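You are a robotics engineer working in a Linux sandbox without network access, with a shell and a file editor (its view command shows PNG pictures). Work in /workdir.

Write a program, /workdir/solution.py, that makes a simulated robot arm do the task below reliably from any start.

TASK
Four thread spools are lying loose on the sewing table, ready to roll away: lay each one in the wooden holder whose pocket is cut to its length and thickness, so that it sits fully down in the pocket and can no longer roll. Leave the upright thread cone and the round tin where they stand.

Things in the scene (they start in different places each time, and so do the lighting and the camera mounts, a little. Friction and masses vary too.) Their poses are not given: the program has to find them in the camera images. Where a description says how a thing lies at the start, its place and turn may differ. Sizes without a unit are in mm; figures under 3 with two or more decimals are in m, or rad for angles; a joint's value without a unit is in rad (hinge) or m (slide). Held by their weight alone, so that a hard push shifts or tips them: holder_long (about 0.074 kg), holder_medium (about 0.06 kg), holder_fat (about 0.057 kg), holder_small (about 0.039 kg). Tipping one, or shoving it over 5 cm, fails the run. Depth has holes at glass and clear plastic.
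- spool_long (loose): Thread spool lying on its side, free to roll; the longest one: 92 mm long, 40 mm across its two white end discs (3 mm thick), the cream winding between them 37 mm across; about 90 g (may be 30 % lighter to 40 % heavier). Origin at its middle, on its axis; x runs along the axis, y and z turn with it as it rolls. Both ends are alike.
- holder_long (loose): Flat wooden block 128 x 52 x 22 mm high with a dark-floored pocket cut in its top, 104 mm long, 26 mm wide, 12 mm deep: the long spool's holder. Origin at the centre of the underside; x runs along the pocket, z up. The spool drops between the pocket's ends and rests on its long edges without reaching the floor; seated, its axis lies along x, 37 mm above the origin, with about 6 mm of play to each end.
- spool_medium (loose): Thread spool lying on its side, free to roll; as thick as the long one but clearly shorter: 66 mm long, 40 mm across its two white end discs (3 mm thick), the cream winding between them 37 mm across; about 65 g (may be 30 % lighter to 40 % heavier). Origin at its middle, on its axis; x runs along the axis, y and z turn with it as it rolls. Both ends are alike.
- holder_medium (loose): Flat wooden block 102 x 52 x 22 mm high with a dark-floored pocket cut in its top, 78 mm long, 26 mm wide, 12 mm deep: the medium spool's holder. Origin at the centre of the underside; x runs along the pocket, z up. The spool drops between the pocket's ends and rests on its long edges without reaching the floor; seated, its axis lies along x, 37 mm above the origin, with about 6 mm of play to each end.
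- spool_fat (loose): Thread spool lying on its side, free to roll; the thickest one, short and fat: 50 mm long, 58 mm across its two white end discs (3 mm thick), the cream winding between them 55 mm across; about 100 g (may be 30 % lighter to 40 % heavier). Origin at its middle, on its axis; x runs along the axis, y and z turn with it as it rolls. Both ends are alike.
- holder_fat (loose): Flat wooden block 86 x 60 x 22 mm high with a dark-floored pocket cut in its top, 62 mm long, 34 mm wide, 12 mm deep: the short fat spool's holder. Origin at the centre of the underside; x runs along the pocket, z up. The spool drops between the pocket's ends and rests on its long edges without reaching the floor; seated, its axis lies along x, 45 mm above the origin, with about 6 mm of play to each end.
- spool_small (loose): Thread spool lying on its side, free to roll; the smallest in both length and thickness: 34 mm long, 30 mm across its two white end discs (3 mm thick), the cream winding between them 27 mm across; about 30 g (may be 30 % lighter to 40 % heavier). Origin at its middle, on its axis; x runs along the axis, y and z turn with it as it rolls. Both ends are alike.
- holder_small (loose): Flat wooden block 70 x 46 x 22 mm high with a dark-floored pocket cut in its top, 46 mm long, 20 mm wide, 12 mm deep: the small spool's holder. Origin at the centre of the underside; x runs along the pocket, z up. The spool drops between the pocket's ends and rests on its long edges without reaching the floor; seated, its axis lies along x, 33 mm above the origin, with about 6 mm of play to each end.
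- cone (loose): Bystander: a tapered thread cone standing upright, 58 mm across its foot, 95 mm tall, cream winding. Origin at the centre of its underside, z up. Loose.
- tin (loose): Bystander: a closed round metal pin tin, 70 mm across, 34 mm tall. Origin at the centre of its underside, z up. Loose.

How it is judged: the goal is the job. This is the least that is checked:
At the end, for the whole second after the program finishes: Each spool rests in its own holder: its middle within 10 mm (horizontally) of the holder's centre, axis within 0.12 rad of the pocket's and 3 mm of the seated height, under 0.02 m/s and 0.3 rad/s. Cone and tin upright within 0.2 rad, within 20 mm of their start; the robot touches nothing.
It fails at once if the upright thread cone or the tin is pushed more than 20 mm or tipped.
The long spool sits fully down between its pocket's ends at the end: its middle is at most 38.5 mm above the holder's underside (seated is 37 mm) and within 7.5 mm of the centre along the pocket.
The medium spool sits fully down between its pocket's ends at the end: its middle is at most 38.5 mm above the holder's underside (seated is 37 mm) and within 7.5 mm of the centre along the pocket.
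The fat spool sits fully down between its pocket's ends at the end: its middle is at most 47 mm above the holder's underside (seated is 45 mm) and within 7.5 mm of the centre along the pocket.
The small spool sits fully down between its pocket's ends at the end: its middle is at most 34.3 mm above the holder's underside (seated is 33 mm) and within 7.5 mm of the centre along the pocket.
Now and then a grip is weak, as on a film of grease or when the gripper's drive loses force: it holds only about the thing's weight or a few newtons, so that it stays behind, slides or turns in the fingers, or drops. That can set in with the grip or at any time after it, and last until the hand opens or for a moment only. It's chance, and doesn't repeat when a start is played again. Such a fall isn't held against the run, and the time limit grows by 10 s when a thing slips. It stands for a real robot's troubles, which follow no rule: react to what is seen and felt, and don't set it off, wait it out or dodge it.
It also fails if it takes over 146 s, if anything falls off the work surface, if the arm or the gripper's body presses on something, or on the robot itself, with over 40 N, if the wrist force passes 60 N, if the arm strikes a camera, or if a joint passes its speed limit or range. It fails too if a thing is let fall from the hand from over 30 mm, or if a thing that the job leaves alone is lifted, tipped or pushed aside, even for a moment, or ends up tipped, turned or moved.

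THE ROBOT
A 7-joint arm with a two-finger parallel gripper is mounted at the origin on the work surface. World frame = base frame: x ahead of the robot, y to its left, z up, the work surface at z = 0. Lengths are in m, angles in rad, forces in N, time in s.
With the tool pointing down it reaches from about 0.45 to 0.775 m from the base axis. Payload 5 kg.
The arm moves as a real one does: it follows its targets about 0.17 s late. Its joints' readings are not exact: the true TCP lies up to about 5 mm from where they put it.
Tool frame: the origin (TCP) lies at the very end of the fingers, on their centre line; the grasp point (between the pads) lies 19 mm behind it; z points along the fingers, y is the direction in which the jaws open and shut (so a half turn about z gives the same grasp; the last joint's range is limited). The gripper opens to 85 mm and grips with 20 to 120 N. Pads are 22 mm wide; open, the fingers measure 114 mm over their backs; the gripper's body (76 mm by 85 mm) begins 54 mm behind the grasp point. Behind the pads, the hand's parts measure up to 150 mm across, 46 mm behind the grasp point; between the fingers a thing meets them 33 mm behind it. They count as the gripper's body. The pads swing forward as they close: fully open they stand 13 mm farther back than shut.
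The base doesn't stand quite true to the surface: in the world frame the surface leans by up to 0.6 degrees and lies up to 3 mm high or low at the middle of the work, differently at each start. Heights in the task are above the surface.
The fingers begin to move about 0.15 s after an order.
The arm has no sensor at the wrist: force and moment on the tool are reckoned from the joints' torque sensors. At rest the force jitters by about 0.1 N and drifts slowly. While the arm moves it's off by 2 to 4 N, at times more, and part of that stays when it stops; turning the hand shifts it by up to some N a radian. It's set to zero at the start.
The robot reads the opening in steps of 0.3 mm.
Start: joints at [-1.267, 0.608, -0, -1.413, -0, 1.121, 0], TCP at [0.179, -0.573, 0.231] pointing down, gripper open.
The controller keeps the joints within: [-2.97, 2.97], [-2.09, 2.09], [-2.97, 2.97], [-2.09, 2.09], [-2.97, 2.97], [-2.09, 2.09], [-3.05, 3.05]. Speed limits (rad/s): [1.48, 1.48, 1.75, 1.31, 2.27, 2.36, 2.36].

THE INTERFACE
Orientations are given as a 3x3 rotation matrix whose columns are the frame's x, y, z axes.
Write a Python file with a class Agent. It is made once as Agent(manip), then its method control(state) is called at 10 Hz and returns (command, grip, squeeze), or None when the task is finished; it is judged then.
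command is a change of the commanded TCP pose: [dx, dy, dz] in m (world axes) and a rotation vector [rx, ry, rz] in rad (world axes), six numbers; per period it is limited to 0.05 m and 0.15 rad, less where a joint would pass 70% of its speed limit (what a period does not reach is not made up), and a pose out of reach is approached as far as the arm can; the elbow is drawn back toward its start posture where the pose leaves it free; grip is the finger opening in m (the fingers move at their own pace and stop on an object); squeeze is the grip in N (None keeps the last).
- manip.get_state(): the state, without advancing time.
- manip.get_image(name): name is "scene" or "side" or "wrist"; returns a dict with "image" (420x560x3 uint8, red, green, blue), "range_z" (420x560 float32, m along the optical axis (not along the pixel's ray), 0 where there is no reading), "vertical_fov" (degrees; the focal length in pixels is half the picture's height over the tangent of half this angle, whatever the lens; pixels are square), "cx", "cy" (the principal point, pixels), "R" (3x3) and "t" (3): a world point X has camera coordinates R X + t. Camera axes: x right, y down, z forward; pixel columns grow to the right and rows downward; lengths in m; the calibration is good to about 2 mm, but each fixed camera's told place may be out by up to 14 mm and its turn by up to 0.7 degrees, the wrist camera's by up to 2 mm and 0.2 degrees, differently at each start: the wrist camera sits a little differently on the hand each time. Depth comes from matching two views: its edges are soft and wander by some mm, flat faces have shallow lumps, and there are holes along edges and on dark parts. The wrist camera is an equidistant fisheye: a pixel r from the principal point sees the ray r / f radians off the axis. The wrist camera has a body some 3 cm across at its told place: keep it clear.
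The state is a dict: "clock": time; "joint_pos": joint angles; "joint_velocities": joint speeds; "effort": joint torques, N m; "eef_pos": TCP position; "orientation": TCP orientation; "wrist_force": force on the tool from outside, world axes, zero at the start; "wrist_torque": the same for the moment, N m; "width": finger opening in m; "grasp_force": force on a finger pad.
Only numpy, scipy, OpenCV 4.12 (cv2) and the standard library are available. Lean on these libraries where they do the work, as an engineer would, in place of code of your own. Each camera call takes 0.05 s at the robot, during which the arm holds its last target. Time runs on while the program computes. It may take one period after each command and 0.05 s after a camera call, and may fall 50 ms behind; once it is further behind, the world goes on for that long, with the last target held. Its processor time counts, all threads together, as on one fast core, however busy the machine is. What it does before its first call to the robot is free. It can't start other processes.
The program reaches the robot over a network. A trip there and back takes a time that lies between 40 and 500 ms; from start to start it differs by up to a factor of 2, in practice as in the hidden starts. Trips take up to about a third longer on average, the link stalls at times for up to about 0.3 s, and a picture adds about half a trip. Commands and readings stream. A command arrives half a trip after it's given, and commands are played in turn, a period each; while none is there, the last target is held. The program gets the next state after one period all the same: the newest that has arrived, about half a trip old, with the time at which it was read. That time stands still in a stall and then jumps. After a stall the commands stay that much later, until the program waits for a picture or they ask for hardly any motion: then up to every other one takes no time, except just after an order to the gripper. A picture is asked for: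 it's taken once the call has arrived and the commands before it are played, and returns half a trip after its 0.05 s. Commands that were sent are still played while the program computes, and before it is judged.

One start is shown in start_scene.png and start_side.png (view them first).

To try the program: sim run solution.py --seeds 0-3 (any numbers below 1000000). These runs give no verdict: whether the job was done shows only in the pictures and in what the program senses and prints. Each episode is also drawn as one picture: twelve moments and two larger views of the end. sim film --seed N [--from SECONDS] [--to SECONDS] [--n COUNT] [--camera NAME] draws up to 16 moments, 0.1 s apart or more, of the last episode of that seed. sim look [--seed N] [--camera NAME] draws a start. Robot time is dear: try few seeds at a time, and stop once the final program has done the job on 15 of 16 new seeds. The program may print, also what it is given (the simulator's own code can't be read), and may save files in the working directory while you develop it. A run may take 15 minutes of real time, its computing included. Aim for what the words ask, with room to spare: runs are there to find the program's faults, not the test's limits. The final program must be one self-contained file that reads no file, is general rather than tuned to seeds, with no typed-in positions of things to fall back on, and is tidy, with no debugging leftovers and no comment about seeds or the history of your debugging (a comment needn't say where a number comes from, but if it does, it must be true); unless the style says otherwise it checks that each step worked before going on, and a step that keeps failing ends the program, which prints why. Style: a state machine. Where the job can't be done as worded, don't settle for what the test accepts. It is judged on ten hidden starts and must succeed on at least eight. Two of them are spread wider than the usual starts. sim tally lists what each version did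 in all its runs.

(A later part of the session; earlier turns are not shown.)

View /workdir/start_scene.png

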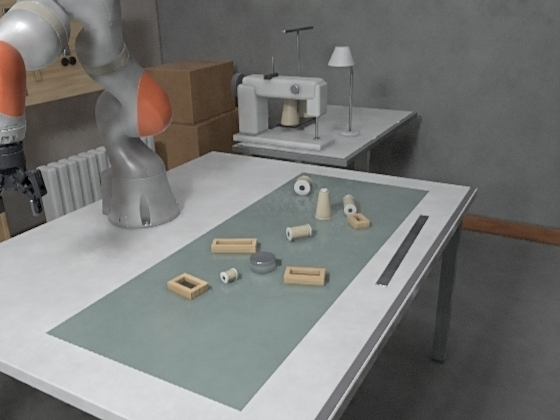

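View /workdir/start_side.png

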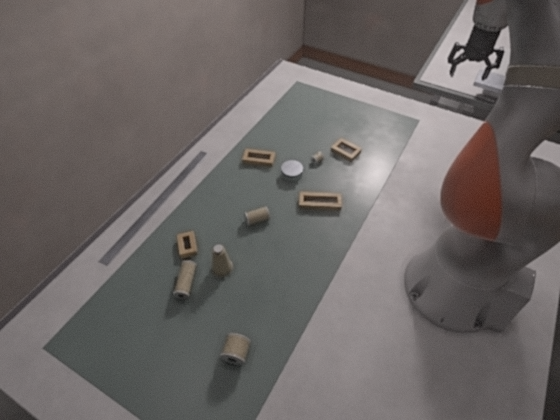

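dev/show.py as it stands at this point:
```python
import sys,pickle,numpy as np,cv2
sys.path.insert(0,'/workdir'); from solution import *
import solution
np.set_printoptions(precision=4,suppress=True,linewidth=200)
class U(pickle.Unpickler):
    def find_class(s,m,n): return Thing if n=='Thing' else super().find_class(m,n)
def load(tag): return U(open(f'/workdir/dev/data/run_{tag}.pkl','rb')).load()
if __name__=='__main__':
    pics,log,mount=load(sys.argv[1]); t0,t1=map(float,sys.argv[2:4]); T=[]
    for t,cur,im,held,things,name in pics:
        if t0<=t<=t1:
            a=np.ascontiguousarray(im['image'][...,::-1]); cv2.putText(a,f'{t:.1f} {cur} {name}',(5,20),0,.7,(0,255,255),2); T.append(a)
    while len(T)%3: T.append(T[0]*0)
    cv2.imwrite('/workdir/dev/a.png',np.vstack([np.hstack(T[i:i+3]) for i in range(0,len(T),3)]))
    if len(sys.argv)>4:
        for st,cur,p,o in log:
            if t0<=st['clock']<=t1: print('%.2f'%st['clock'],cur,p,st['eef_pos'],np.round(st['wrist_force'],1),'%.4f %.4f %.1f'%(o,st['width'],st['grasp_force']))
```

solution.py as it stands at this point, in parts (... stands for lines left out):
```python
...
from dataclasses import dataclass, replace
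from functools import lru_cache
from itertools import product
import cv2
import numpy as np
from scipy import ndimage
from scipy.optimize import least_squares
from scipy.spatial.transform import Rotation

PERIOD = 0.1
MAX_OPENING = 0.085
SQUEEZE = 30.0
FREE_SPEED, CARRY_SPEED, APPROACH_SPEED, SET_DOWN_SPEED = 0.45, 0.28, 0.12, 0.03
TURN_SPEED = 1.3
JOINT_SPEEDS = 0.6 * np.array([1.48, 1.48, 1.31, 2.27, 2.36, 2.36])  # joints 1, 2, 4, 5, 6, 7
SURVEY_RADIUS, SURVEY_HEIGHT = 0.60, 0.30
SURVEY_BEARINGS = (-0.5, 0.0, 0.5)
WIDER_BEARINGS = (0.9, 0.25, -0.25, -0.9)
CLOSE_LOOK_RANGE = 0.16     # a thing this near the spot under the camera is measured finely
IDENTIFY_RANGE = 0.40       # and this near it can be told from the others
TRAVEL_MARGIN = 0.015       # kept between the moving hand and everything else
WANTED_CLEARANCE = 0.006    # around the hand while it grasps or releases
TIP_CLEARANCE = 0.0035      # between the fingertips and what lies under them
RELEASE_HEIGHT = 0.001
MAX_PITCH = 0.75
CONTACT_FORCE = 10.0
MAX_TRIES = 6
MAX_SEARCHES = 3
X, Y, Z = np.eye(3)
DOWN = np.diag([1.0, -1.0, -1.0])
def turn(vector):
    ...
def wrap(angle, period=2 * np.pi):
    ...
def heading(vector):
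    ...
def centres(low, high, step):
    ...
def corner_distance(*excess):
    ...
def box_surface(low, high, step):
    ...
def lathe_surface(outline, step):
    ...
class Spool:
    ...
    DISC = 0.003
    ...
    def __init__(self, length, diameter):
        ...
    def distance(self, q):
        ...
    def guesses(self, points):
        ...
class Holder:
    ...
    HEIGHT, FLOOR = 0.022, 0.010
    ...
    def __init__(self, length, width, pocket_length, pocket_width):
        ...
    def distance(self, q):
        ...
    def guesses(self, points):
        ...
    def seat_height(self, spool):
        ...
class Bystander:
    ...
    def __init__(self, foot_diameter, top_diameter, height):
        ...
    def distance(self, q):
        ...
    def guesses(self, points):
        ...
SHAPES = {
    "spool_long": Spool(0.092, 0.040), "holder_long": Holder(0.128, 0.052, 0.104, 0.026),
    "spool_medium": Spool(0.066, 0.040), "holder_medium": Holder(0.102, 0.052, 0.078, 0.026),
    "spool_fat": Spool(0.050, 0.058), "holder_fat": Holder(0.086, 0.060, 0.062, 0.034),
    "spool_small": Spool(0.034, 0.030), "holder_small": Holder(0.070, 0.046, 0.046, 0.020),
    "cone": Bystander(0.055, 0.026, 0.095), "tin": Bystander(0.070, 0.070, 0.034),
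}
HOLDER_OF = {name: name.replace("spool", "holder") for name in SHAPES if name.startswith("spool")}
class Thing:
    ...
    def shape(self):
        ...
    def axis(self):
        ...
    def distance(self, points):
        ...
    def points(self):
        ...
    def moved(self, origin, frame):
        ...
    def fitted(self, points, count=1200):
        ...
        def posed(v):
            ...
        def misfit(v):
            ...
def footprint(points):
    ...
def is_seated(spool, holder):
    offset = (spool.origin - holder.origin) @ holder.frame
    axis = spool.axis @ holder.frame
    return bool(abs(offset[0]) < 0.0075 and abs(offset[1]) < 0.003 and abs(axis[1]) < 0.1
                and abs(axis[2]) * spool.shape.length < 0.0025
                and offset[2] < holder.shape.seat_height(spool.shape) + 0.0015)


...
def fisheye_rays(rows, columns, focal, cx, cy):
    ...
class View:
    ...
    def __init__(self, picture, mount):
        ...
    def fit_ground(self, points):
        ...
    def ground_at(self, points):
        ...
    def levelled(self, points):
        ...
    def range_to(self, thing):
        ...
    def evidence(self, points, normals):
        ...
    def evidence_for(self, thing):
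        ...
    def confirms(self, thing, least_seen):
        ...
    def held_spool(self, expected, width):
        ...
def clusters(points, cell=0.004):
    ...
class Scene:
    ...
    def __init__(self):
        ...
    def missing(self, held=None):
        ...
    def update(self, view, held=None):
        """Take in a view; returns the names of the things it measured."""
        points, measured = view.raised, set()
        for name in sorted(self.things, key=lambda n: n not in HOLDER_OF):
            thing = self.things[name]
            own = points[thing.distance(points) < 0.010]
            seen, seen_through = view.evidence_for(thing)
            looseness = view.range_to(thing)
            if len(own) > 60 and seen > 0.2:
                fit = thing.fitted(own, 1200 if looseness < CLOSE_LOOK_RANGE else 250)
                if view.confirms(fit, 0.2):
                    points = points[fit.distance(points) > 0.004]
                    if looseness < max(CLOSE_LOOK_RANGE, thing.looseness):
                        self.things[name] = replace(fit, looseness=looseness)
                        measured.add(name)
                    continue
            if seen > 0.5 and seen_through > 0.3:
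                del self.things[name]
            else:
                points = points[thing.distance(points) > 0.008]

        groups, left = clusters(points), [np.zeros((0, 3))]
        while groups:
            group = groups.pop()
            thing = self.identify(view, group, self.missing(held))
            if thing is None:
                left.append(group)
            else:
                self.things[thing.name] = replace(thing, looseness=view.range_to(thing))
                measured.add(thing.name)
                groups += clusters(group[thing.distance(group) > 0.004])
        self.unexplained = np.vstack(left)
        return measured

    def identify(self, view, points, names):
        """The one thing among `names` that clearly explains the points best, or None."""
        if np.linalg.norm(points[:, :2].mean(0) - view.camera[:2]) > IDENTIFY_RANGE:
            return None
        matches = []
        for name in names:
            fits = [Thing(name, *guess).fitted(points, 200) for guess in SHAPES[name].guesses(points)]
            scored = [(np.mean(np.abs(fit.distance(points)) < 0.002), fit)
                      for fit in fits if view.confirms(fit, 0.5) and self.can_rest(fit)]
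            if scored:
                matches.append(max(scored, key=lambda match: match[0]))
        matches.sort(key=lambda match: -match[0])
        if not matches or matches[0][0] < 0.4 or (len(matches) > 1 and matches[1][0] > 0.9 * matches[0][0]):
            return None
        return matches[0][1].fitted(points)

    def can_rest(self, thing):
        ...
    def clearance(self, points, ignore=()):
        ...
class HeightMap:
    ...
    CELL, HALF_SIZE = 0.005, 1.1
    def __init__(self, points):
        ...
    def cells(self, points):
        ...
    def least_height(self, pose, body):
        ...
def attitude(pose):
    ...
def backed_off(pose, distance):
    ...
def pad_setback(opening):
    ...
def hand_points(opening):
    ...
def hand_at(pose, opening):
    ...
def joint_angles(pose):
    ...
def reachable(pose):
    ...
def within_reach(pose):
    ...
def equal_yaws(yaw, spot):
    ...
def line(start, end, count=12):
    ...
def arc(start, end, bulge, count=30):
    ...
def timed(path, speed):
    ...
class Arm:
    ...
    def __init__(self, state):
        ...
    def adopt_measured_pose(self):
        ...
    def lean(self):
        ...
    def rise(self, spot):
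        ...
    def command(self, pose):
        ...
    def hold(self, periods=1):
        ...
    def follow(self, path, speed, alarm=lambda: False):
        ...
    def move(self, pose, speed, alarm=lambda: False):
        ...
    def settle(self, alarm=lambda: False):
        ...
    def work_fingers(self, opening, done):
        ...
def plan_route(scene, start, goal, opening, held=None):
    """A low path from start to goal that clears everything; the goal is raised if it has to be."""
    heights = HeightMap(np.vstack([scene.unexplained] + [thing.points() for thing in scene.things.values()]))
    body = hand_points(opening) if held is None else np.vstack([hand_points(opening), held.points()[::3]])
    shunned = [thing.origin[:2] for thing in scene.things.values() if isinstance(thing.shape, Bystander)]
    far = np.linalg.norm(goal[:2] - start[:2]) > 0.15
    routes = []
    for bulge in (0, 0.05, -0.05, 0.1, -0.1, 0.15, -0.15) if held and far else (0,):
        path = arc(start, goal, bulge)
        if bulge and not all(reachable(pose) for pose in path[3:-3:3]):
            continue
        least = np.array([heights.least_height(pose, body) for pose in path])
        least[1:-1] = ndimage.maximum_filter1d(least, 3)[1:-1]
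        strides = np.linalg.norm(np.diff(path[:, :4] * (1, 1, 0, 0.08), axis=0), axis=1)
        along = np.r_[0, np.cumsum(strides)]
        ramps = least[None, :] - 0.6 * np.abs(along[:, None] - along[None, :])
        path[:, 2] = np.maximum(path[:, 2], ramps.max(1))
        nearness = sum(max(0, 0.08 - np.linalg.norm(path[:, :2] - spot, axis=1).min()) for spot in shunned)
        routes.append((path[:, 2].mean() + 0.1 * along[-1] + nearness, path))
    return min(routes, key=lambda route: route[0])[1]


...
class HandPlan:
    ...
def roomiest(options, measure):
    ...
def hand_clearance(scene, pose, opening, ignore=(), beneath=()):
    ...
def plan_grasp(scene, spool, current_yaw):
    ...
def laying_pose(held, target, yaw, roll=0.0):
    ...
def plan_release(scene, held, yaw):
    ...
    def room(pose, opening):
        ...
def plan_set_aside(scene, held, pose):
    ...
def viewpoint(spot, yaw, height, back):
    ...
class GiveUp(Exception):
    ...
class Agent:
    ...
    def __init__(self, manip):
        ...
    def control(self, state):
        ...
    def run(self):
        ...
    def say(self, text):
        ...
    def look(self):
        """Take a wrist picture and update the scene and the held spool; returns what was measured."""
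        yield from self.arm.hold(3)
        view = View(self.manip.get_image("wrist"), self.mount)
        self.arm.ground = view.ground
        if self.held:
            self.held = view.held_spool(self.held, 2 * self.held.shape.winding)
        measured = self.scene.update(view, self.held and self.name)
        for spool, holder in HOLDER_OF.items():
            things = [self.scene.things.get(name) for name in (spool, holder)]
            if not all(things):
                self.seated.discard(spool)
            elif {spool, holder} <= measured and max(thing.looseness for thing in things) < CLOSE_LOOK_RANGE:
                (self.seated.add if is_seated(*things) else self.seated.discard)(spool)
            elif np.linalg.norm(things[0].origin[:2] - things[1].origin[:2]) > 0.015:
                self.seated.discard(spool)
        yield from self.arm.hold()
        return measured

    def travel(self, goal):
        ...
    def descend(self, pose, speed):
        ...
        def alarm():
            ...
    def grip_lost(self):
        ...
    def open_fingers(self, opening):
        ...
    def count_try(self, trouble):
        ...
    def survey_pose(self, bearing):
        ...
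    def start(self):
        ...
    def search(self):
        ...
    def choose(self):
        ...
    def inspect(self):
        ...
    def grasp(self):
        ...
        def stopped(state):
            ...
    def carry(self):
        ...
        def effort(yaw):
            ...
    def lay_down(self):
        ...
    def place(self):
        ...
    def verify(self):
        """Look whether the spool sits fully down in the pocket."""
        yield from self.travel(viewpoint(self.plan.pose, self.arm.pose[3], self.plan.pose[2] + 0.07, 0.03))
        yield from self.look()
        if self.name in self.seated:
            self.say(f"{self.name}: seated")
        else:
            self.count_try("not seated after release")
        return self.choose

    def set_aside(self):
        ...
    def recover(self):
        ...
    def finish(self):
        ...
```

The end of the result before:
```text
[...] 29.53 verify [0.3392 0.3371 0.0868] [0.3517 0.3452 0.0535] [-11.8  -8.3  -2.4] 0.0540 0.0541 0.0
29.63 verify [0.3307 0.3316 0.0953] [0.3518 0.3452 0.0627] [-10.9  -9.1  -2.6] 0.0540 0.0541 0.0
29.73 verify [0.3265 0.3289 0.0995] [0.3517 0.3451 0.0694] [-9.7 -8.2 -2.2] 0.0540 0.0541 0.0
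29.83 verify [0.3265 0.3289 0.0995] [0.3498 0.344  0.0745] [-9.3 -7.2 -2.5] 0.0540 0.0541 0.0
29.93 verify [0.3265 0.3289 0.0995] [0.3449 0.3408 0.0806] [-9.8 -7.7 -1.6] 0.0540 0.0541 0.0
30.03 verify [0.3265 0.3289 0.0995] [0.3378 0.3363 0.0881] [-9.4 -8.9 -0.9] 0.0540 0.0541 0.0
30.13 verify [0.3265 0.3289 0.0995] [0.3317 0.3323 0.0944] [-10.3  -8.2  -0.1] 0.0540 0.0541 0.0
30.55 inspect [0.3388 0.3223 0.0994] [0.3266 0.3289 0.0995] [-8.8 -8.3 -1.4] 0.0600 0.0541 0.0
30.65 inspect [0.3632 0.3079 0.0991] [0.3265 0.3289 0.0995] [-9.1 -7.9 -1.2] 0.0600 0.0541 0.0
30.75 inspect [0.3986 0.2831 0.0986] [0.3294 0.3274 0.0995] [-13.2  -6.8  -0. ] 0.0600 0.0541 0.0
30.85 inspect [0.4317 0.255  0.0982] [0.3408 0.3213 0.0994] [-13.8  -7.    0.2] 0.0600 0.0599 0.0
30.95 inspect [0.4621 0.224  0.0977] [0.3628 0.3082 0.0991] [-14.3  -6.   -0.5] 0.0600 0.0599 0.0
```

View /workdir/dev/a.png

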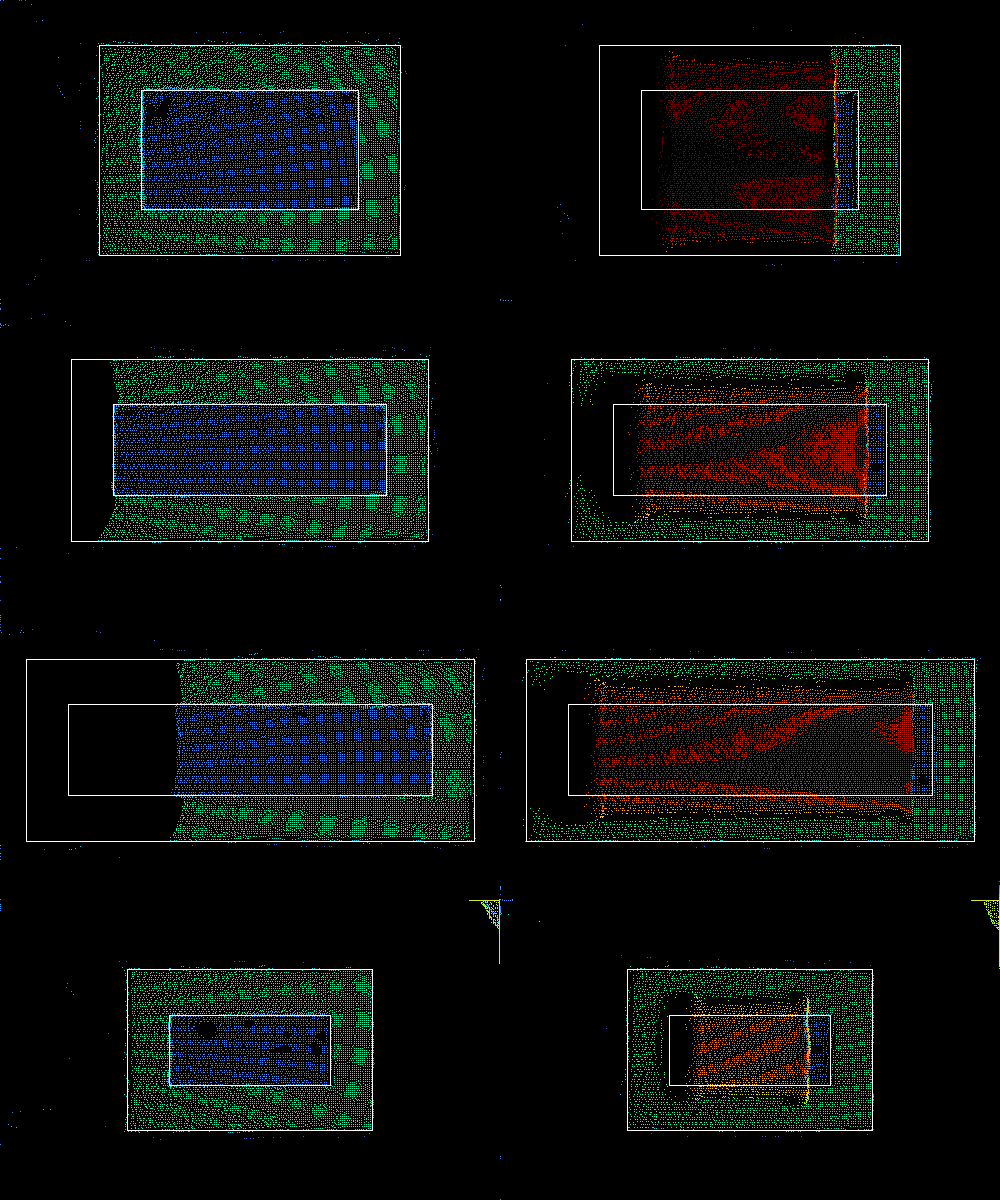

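```bash
cd /workdir; python3 - <<'E'
s=open('solution.py').read()
def R(a,b):
    global s
    assert s.count(a)==1,a
    s=s.replace(a,b)
R('''            own = points[thing.distance(points) < 0.010]
            seen, seen_through''','''            own = self.points_of(thing, points)
            seen, seen_through''')
R("if len(own) > 60 and seen > 0.2:","if len(own) > 60 and seen > 0.12:")
R("view.confirms(fit, 0.2):","view.confirms(fit, 0.12 if looseness < CLOSE_LOOK_RANGE else 0.3):")
R("points = points[fit.distance(points) > 0.004]","points = points[fit.distance(points) > 0.003]")
R('''    def identify(self''','''    def points_of(self, thing, points):
        """The points near the thing that are not nearer to one of its neighbours."""
        points = points[np.linalg.norm(points[:, :2] - thing.origin[:2], axis=1) < 0.085]
        distance = thing.distance(points)
        own = distance < 0.010
        for other in self.things.values():
            if other is not thing and np.linalg.norm(other.origin[:2] - thing.origin[:2]) < 0.15:
                own &= other.distance(points) > distance
        return points[own]

    def identify(self''')
R("0.45, 0.28, 0.12, 0.03","0.32, 0.20, 0.10, 0.02")
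R("TURN_SPEED = 1.3","TURN_SPEED = 1.1")
R("yield from self.arm.hold(3)","yield from self.arm.hold(5)")
R("spool.shape.length < 0.0025","spool.shape.length < 0.002")
R("spool.shape) + 0.0015)","spool.shape) + 0.001)")
R("self.plan.pose[2] + 0.07, 0.03)","self.plan.pose[2] + 0.085, 0.03)")
R('''        least[1:-1] = ndimage.maximum_filter1d(least, 3)[1:-1]
''','''        least[1:-1] = ndimage.maximum_filter1d(least, 3)[1:-1]
''')
open('solution.py','w').write(s)
E
cat > dev/clr.py <<'E'
from show import *
import glob
def audit(tag):
    pics,log,mount=load(tag); ts=[p[0] for p in pics]; worst={}
    for st,cur,p,o in log:
        i=np.searchsorted(ts,st['clock'])
        if i<3 or i>=len(pics): continue
        t,_,im,held,things,name=pics[i]
        if i not in audit.g: audit.g[i]=View(pics[i-1][2],mount).ground
        g=audit.g[i]; o3=st['eef_pos']-Z*(g@np.r_[st['eef_pos'][:2],1]); F=turn([g[1],-g[0],0]).T@st['orientation']
        P=hand_points(round(min(st['width'],.085),3))@F.T+o3
        if cur=='carry' and held: P=np.vstack([P,held.moved(o3,F).points()])
        for n,th in things.items():
            if n==name or (cur in('place','verify') and n==HOLDER_OF[name]): continue
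            d=th.distance(P).min(); k=n if n in('cone','tin') else 'other'
            if d<worst.get(k,(9,))[0]: worst[k]=(d,n,cur,round(st['clock'],1))
    print(tag,{k:(round(float(v[0])*1000,1),)+v[1:] for k,v in worst.items()})
for tag in sys.argv[1:]:
    audit.g={}; audit(tag)
E
python3 dev/t2.py 1859122_4851 1859114_4850 | grep verify; python3 dev/clr.py 1859122_4851 1859114_4850
cat > dev/go.sh <<'E'
cd /workdir; cat solution.py dev/wrap.py $2 > dev/logged.py; sim run dev/logged.py --seeds $1 | tee dev/last.txt | grep -v "printed:"; python3 dev/clr.py $(grep -o "tag [0-9_]*" dev/last.txt | cut -c5-)
E
bash dev/go.sh 2-7
```

```text
16.3 verify spool_small holder moved [-0.6655 -0.1736  0.117 ] [0.588 0.   ] spool moved [-0.5357 -0.454   1.4061]
27.5167 verify spool_fat holder moved [-0.4917 -0.4971  0.1902] [0.2242 0.    ] spool moved [0.034  0.0027 1.9023]
40.85 verify spool_long holder moved [-0.0468 -0.0571  0.2294] [0.3173 0.    ] spool moved [-0.108  -0.2772  1.7951]
52.85 verify spool_medium holder moved [-0.4553 -0.3356  0.0389] [0.3639 0.    ] spool moved [-0.3592 -0.4052  1.7263]
18.025 verify spool_fat holder moved [-1.0126 -0.3552  0.1426] [0.2242 0.    ] spool moved [-0.3908  0.1652  1.9228]
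30.1333 verify spool_medium holder moved [-0.819  -0.008   0.1277] [0.3639 0.    ] spool moved [-0.4609  0.0728  1.9009]
40.7083 verify spool_long holder moved [-0.8397  0.1599  0.2827] [0.3197 0.    ] spool moved [-0.547   0.2786  1.9762]
53.2667 verify spool_small holder moved [-0.2479  0.0477  0.1585] [0.5926 0.    ] spool moved [-0.5173  0.3115  1.6499]
1859122_4851 {'other': (12.7, 'holder_medium', 'grasp', 20.7), 'cone': (13.8, 'cone', 'inspect', 42.8), 'tin': (14.8, 'tin', 'place', 26.3)}
1859114_4850 {'other': (8.7, 'holder_long', 'grasp', 33.9), 'tin': (55.4, 'tin', 'place', 52.0), 'cone': (33.0, 'cone', 'carry', 12.0)}
seed 2: ran (61.17 s, 0.62 s of it while the program computed)
  peaks (forces smoothed over 0.04 s; joint_speed as a share of its limit): {'wrist_N': 4.11, 'joint_speed': 0.45}
    [  16.1 s]    held [ -0.062   -1.374  -14.7961] [ 1.      0.0058 -0.0004] w 0.0538 F 36
    [  20.7 s] spool_fat: seated
    [  20.7 s]    seat [ 0.7699 -0.3109 -0.5909] [ 1.     -0.0084  0.003 ]
    [  28.5 s]    held [  0.5841  -1.4403 -13.178 ] [-1.     -0.0028  0.0007] w 0.0361 F 31
    [  33.1 s] spool_medium: seated
    [  33.1 s]    seat [ 0.0207 -0.1318 -0.6801] [-1.     -0.0004 -0.0024]
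    [  41.7 s]    held [ 0.4698 -1.3828 -8.2996] [0.9998 0.0162 0.0081] w 0.0258 F 31
    [  46.2 s] spool_small: seated
    [  46.2 s]    seat [ 0.0111 -0.0348 -0.1985] [ 0.9999 -0.0037  0.0104]
    [  54.4 s]    held [  0.4397  -1.3886 -13.0855] [1.     0.0024 0.0013] w 0.0361 F 30
    [  59.0 s] spool_long: seated
    [  59.0 s]    seat [-0.0012  0.1285 -0.5053] [-1.      0.0015  0.0009]
    [  59.8 s] all four spools are seated
    tag 1872318_7945 sta@0.0 ins@6.8 gra@9.0 car@13.0 pla@16.1 ver@19.5 ins@20.7 gra@22.4 car@26.4 pla@28.5 ver@31.9 ins@33.1 gra@35.4 car@39.1 pla@41.7 ver@45.0 ins@46.2 gra@48.4 car@52.3 pla@54.4 ver@57.8 fin@59.0
seed 3: ran (62.93 s, 0.54 s of it while the program computed)
  peaks (forces smoothed over 0.04 s; joint_speed as a share of its limit): {'wrist_N': 3.35, 'joint_speed': 0.58}
    [  15.1 s]    held [  0.6133  -1.5464 -17.2171] [ 1.     -0.0024  0.0029] w 0.0541 F 32
    [  19.7 s] spool_fat: seated
    [  19.7 s]    seat [ 0.0343  0.0322 -0.513 ] [ 1.     -0.0092  0.0031]
    [  27.9 s]    held [-0.5392 -1.6088 -7.9381] [-1.      0.0055 -0.0004] w 0.0258 F 31
    [  32.4 s] spool_small: seated
    [  32.4 s]    seat [ 0.2409  0.0699 -0.5217] [ 1.     -0.005  -0.0016]
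    [  42.2 s]    held [  0.3107  -1.6023 -12.9698] [1.     0.0008 0.0031] w 0.0361 F 31
    [  46.8 s] spool_long: seated
    [  46.8 s]    seat [ 0.649   0.0143 -0.6072] [ 1.     -0.0048  0.0036]
    [  56.2 s]    held [  0.6161  -1.6012 -12.9018] [1.     0.0009 0.0044] w 0.0361 F 31
    [  60.8 s] spool_medium: seated
    [  60.8 s]    seat [-0.0627  0.0928 -0.7272] [-1.      0.0072  0.0029]
    [  61.6 s] all four spools are seated
    tag 1872314_7943 sta@0.0 ins@6.9 gra@8.6 car@12.6 pla@15.1 ver@18.5 ins@19.7 gra@22.1 car@25.9 pla@27.9 ver@31.3 ins@32.4 gra@34.8 car@38.6 pla@42.2 ver@45.6 ins@46.8 gra@50.1 car@54.0 pla@56.2 ver@59.6 fin@60.8
seed 4: ran (69.6 s, 0.83 s of it while the program computed)
  peaks (forces smoothed over 0.04 s; joint_speed as a share of its limit): {'wrist_N': 6.48, 'joint_speed': 0.59}
    [  15.0 s]    held [  0.3648  -1.6928 -13.1565] [ 1.     -0.0033  0.0018] w 0.0361 F 31
    [  19.6 s] spool_long: seated
    [  19.6 s]    seat [-0.6114 -0.3457 -0.7465] [-1.      0.0047  0.0024]
    [  27.4 s]    held [ 0.4441 -1.6309 -8.1036] [-0.9999 -0.0101 -0.0011] w 0.0258 F 31
    [  32.0 s] spool_small: seated
    [  32.0 s]    seat [-0.2964 -0.313  -0.5983] [ 1.      0.0006 -0.0093]
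    [  41.6 s]    held [ -0.4036  -1.6678 -17.206 ] [ 1.     -0.0079  0.0007] w 0.0541 F 32
    [  46.1 s] spool_fat: seated
    [  46.1 s]    seat [-0.4819  0.0024 -0.3595] [-1.      0.0034 -0.0023]
    [  52.1 s] spool_medium: slipped from the hand
    [  62.9 s]    held [ -0.069   -1.7282 -13.1907] [-1.      0.008  -0.0049] w 0.0361 F 31
    [  67.4 s] spool_medium: seated
    [  67.4 s]    seat [ 0.6951 -0.1568 -0.7346] [-1.      0.0018 -0.0042]
    [  68.2 s] all four spools are seated
    tag 1872328_7944 sta@0.0 ins@7.1 gra@8.9 car@12.8 pla@15.0 ver@18.4 ins@19.6 gra@21.4 car@25.2 pla@27.4 ver@30.9 ins@32.0 gra@34.8 car@38.8 pla@41.6 ver@44.9 ins@46.1 gra@47.5 rec@52.1 ins@54.8 gra@55.9 car@60.3 pla@62.9 ver@66.3 fin@67.4
seed 5: ran (65.58 s, 0.72 s of it while the program computed)
  peaks (forces smoothed over 0.04 s; joint_speed as a share of its limit): {'wrist_N': 3.54, 'joint_speed': 0.58}
    [  15.8 s]    held [ 0.0721 -1.1211 -8.2416] [-0.9999  0.0006  0.0107] w 0.0357 F 35
    [  20.3 s] spool_medium: seated
    [  20.3 s]    seat [-0.3716  0.1383 -0.5224] [ 1.      0.0011 -0.0022]
    [  30.1 s]    held [  0.6401  -1.1993 -13.1849] [ 1.      0.0007 -0.0024] w 0.0361 F 31
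    [  34.7 s] spool_long: seated
    [  34.7 s]    seat [ 0.4648  0.0405 -0.3371] [1.     0.0022 0.0003]
    [  44.8 s]    held [  0.1189  -1.1595 -17.257 ] [1.     0.0023 0.0011] w 0.0541 F 32
    [  49.3 s] spool_fat: seated
    [  49.3 s]    seat [ 0.6393 -0.8886 -0.1974] [0.9999 0.0119 0.0009]
    [  58.8 s]    held [-0.6975 -1.1863 -8.177 ] [1.     0.0025 0.005 ] w 0.0258 F 31
    [  63.4 s] spool_small: seated
    [  63.4 s]    seat [ 0.1469  0.1379 -0.3016] [ 1.     -0.0047  0.0069]
    [  64.2 s] all four spools are seated
    tag 1872329_7942 sta@0.0 ins@6.9 gra@8.8 car@12.6 pla@15.8 ver@19.1 ins@20.3 gra@22.3 car@26.2 pla@30.1 ver@33.5 ins@34.7 gra@36.8 car@40.7 pla@44.8 ver@48.2 ins@49.3 gra@51.0 car@54.7 pla@58.8 ver@62.2 fin@63.4
seed 6: ran (60.63 s, 0.56 s of it while the program computed)
  peaks (forces smoothed over 0.04 s; joint_speed as a share of its limit): {'wrist_N': 4.7, 'joint_speed': 0.56}
    [  14.4 s]    held [  0.5267  -1.0134 -13.333 ] [ 1.     -0.0005 -0.0001] w 0.0361 F 30
    [  19.0 s] spool_long: seated
    [  19.0 s]    seat [-0.5046 -0.3072 -0.4939] [-1.      0.0024  0.001 ]
    [  28.0 s]    held [  0.1899  -1.0877 -13.256 ] [-1.      0.0003  0.0039] w 0.0361 F 31
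    [  32.5 s] spool_medium: seated
    [  32.5 s]    seat [-0.1951 -0.2401 -0.4537] [1.     0.0014 0.0017]
    [  41.3 s]    held [  0.0229  -0.9817 -17.5167] [-1.     -0.0014  0.0019] w 0.0541 F 32
    [  45.8 s] spool_fat: seated
    [  45.8 s]    seat [ 0.2041 -0.4472 -0.3663] [-0.9999 -0.0138 -0.0013]
    [  53.8 s]    held [ 0.3549 -1.1334 -8.2068] [-1.     -0.0018 -0.0008] w 0.0258 F 31
    [  58.5 s] spool_small: seated
    [  58.5 s]    seat [ 0.3113 -0.2476 -0.1474] [ 0.9999 -0.0045 -0.0116]
    [  59.3 s] all four spools are seated
    tag 1878141_12044 sta@0.0 ins@6.9 gra@8.8 car@12.7 pla@14.4 ver@17.8 ins@19.0 gra@20.8 car@24.6 pla@28.0 ver@31.4 ins@32.5 gra@34.4 car@38.3 pla@41.3 ver@44.6 ins@45.8 gra@48.1 car@51.9 pla@53.8 ver@57.2 fin@58.5
seed 7: ran (64.28 s, 0.63 s of it while the program computed)
  peaks (forces smoothed over 0.04 s; joint_speed as a share of its limit): {'wrist_N': 3.49, 'joint_speed': 0.58}
    [  17.2 s]    held [  0.0938  -2.2583 -13.3755] [ 1.     -0.0081  0.0002] w 0.0361 F 31
    [  21.7 s] spool_medium: seated
    [  21.7 s]    seat [ 0.783  -0.2687 -0.5341] [1.     0.0029 0.0027]
    [  29.2 s]    held [ 0.505  -2.2567 -8.3077] [0.9998 0.0211 0.0048] w 0.0258 F 31
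    [  33.8 s] spool_small: seated
    [  33.8 s]    seat [-0.7081  0.0724 -0.3453] [0.9999 0.0106 0.0068]
    [  42.6 s]    held [  0.4729  -2.2394 -13.4599] [1.     0.0009 0.0019] w 0.0361 F 27
    [  47.6 s] spool_long: seated
    [  47.6 s]    seat [ 0.3423 -0.0625 -0.493 ] [ 1.     -0.0013  0.0008]
    [  57.6 s]    held [  0.2561  -2.1705 -17.4258] [1.     0.0016 0.0043] w 0.0541 F 32
    [  62.1 s] spool_fat: seated
    [  62.1 s]    seat [ 0.1866 -0.6934 -0.2176] [ 1.     -0.0001  0.0011]
    [  62.9 s] all four spools are seated
    tag 1878552_12336 sta@0.0 ins@6.9 gra@8.6 car@12.5 pla@17.2 ver@20.5 ins@21.7 gra@23.3 car@27.1 pla@29.2 ver@32.6 ins@33.8 gra@35.6 car@39.6 pla@42.6 ver@46.4 ins@47.6 gra@51.1 car@55.0 pla@57.6 ver@61.0 fin@62.1
seed 2 drawn, picture: /workdir/pics/film_11_2.png
seed 3 drawn, picture: /workdir/pics/film_11_3.png
seed 4 drawn, picture: /workdir/pics/film_11_4.png
seed 5 drawn, picture: /workdir/pics/film_11_5.png
seed 6 drawn, picture: /workdir/pics/film_11_6.png
seed 7 drawn, picture: /workdir/pics/film_11_7.png
6 run
1872318_7945 {'other': (22.6, 'holder_medium', 'carry', 14.2), 'tin': (7.5, 'tin', 'grasp', 24.2), 'cone': (18.3, 'cone', 'inspect', 33.9)}
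1872314_7943 {'other': (16.3, 'holder_medium', 'carry', 39.3), 'tin': (37.1, 'tin', 'grasp', 52.2), 'cone': (16.2, 'cone', 'inspect', 20.7)}
1872328_7944 {'other': (15.8, 'spool_medium', 'carry', 39.9), 'cone': (17.6, 'cone', 'grasp', 47.6), 'tin': (23.3, 'tin', 'grasp', 23.1)}
1872329_7942 {'other': (21.3, 'spool_fat', 'carry', 28.2), 'cone': (26.2, 'cone', 'carry', 43.1), 'tin': (18.3, 'tin', 'carry', 13.6)}
1878141_12044 {'other': (16.6, 'spool_fat', 'carry', 26.1), 'cone': (22.3, 'cone', 'carry', 26.4), 'tin': (28.2, 'tin', 'carry', 13.3)}
1878552_12336 {'other': (16.0, 'spool_long', 'carry', 14.4), 'cone': (26.1, 'cone', 'carry', 56.6), 'tin': (21.3, 'tin', 'carry', 13.7)}
```

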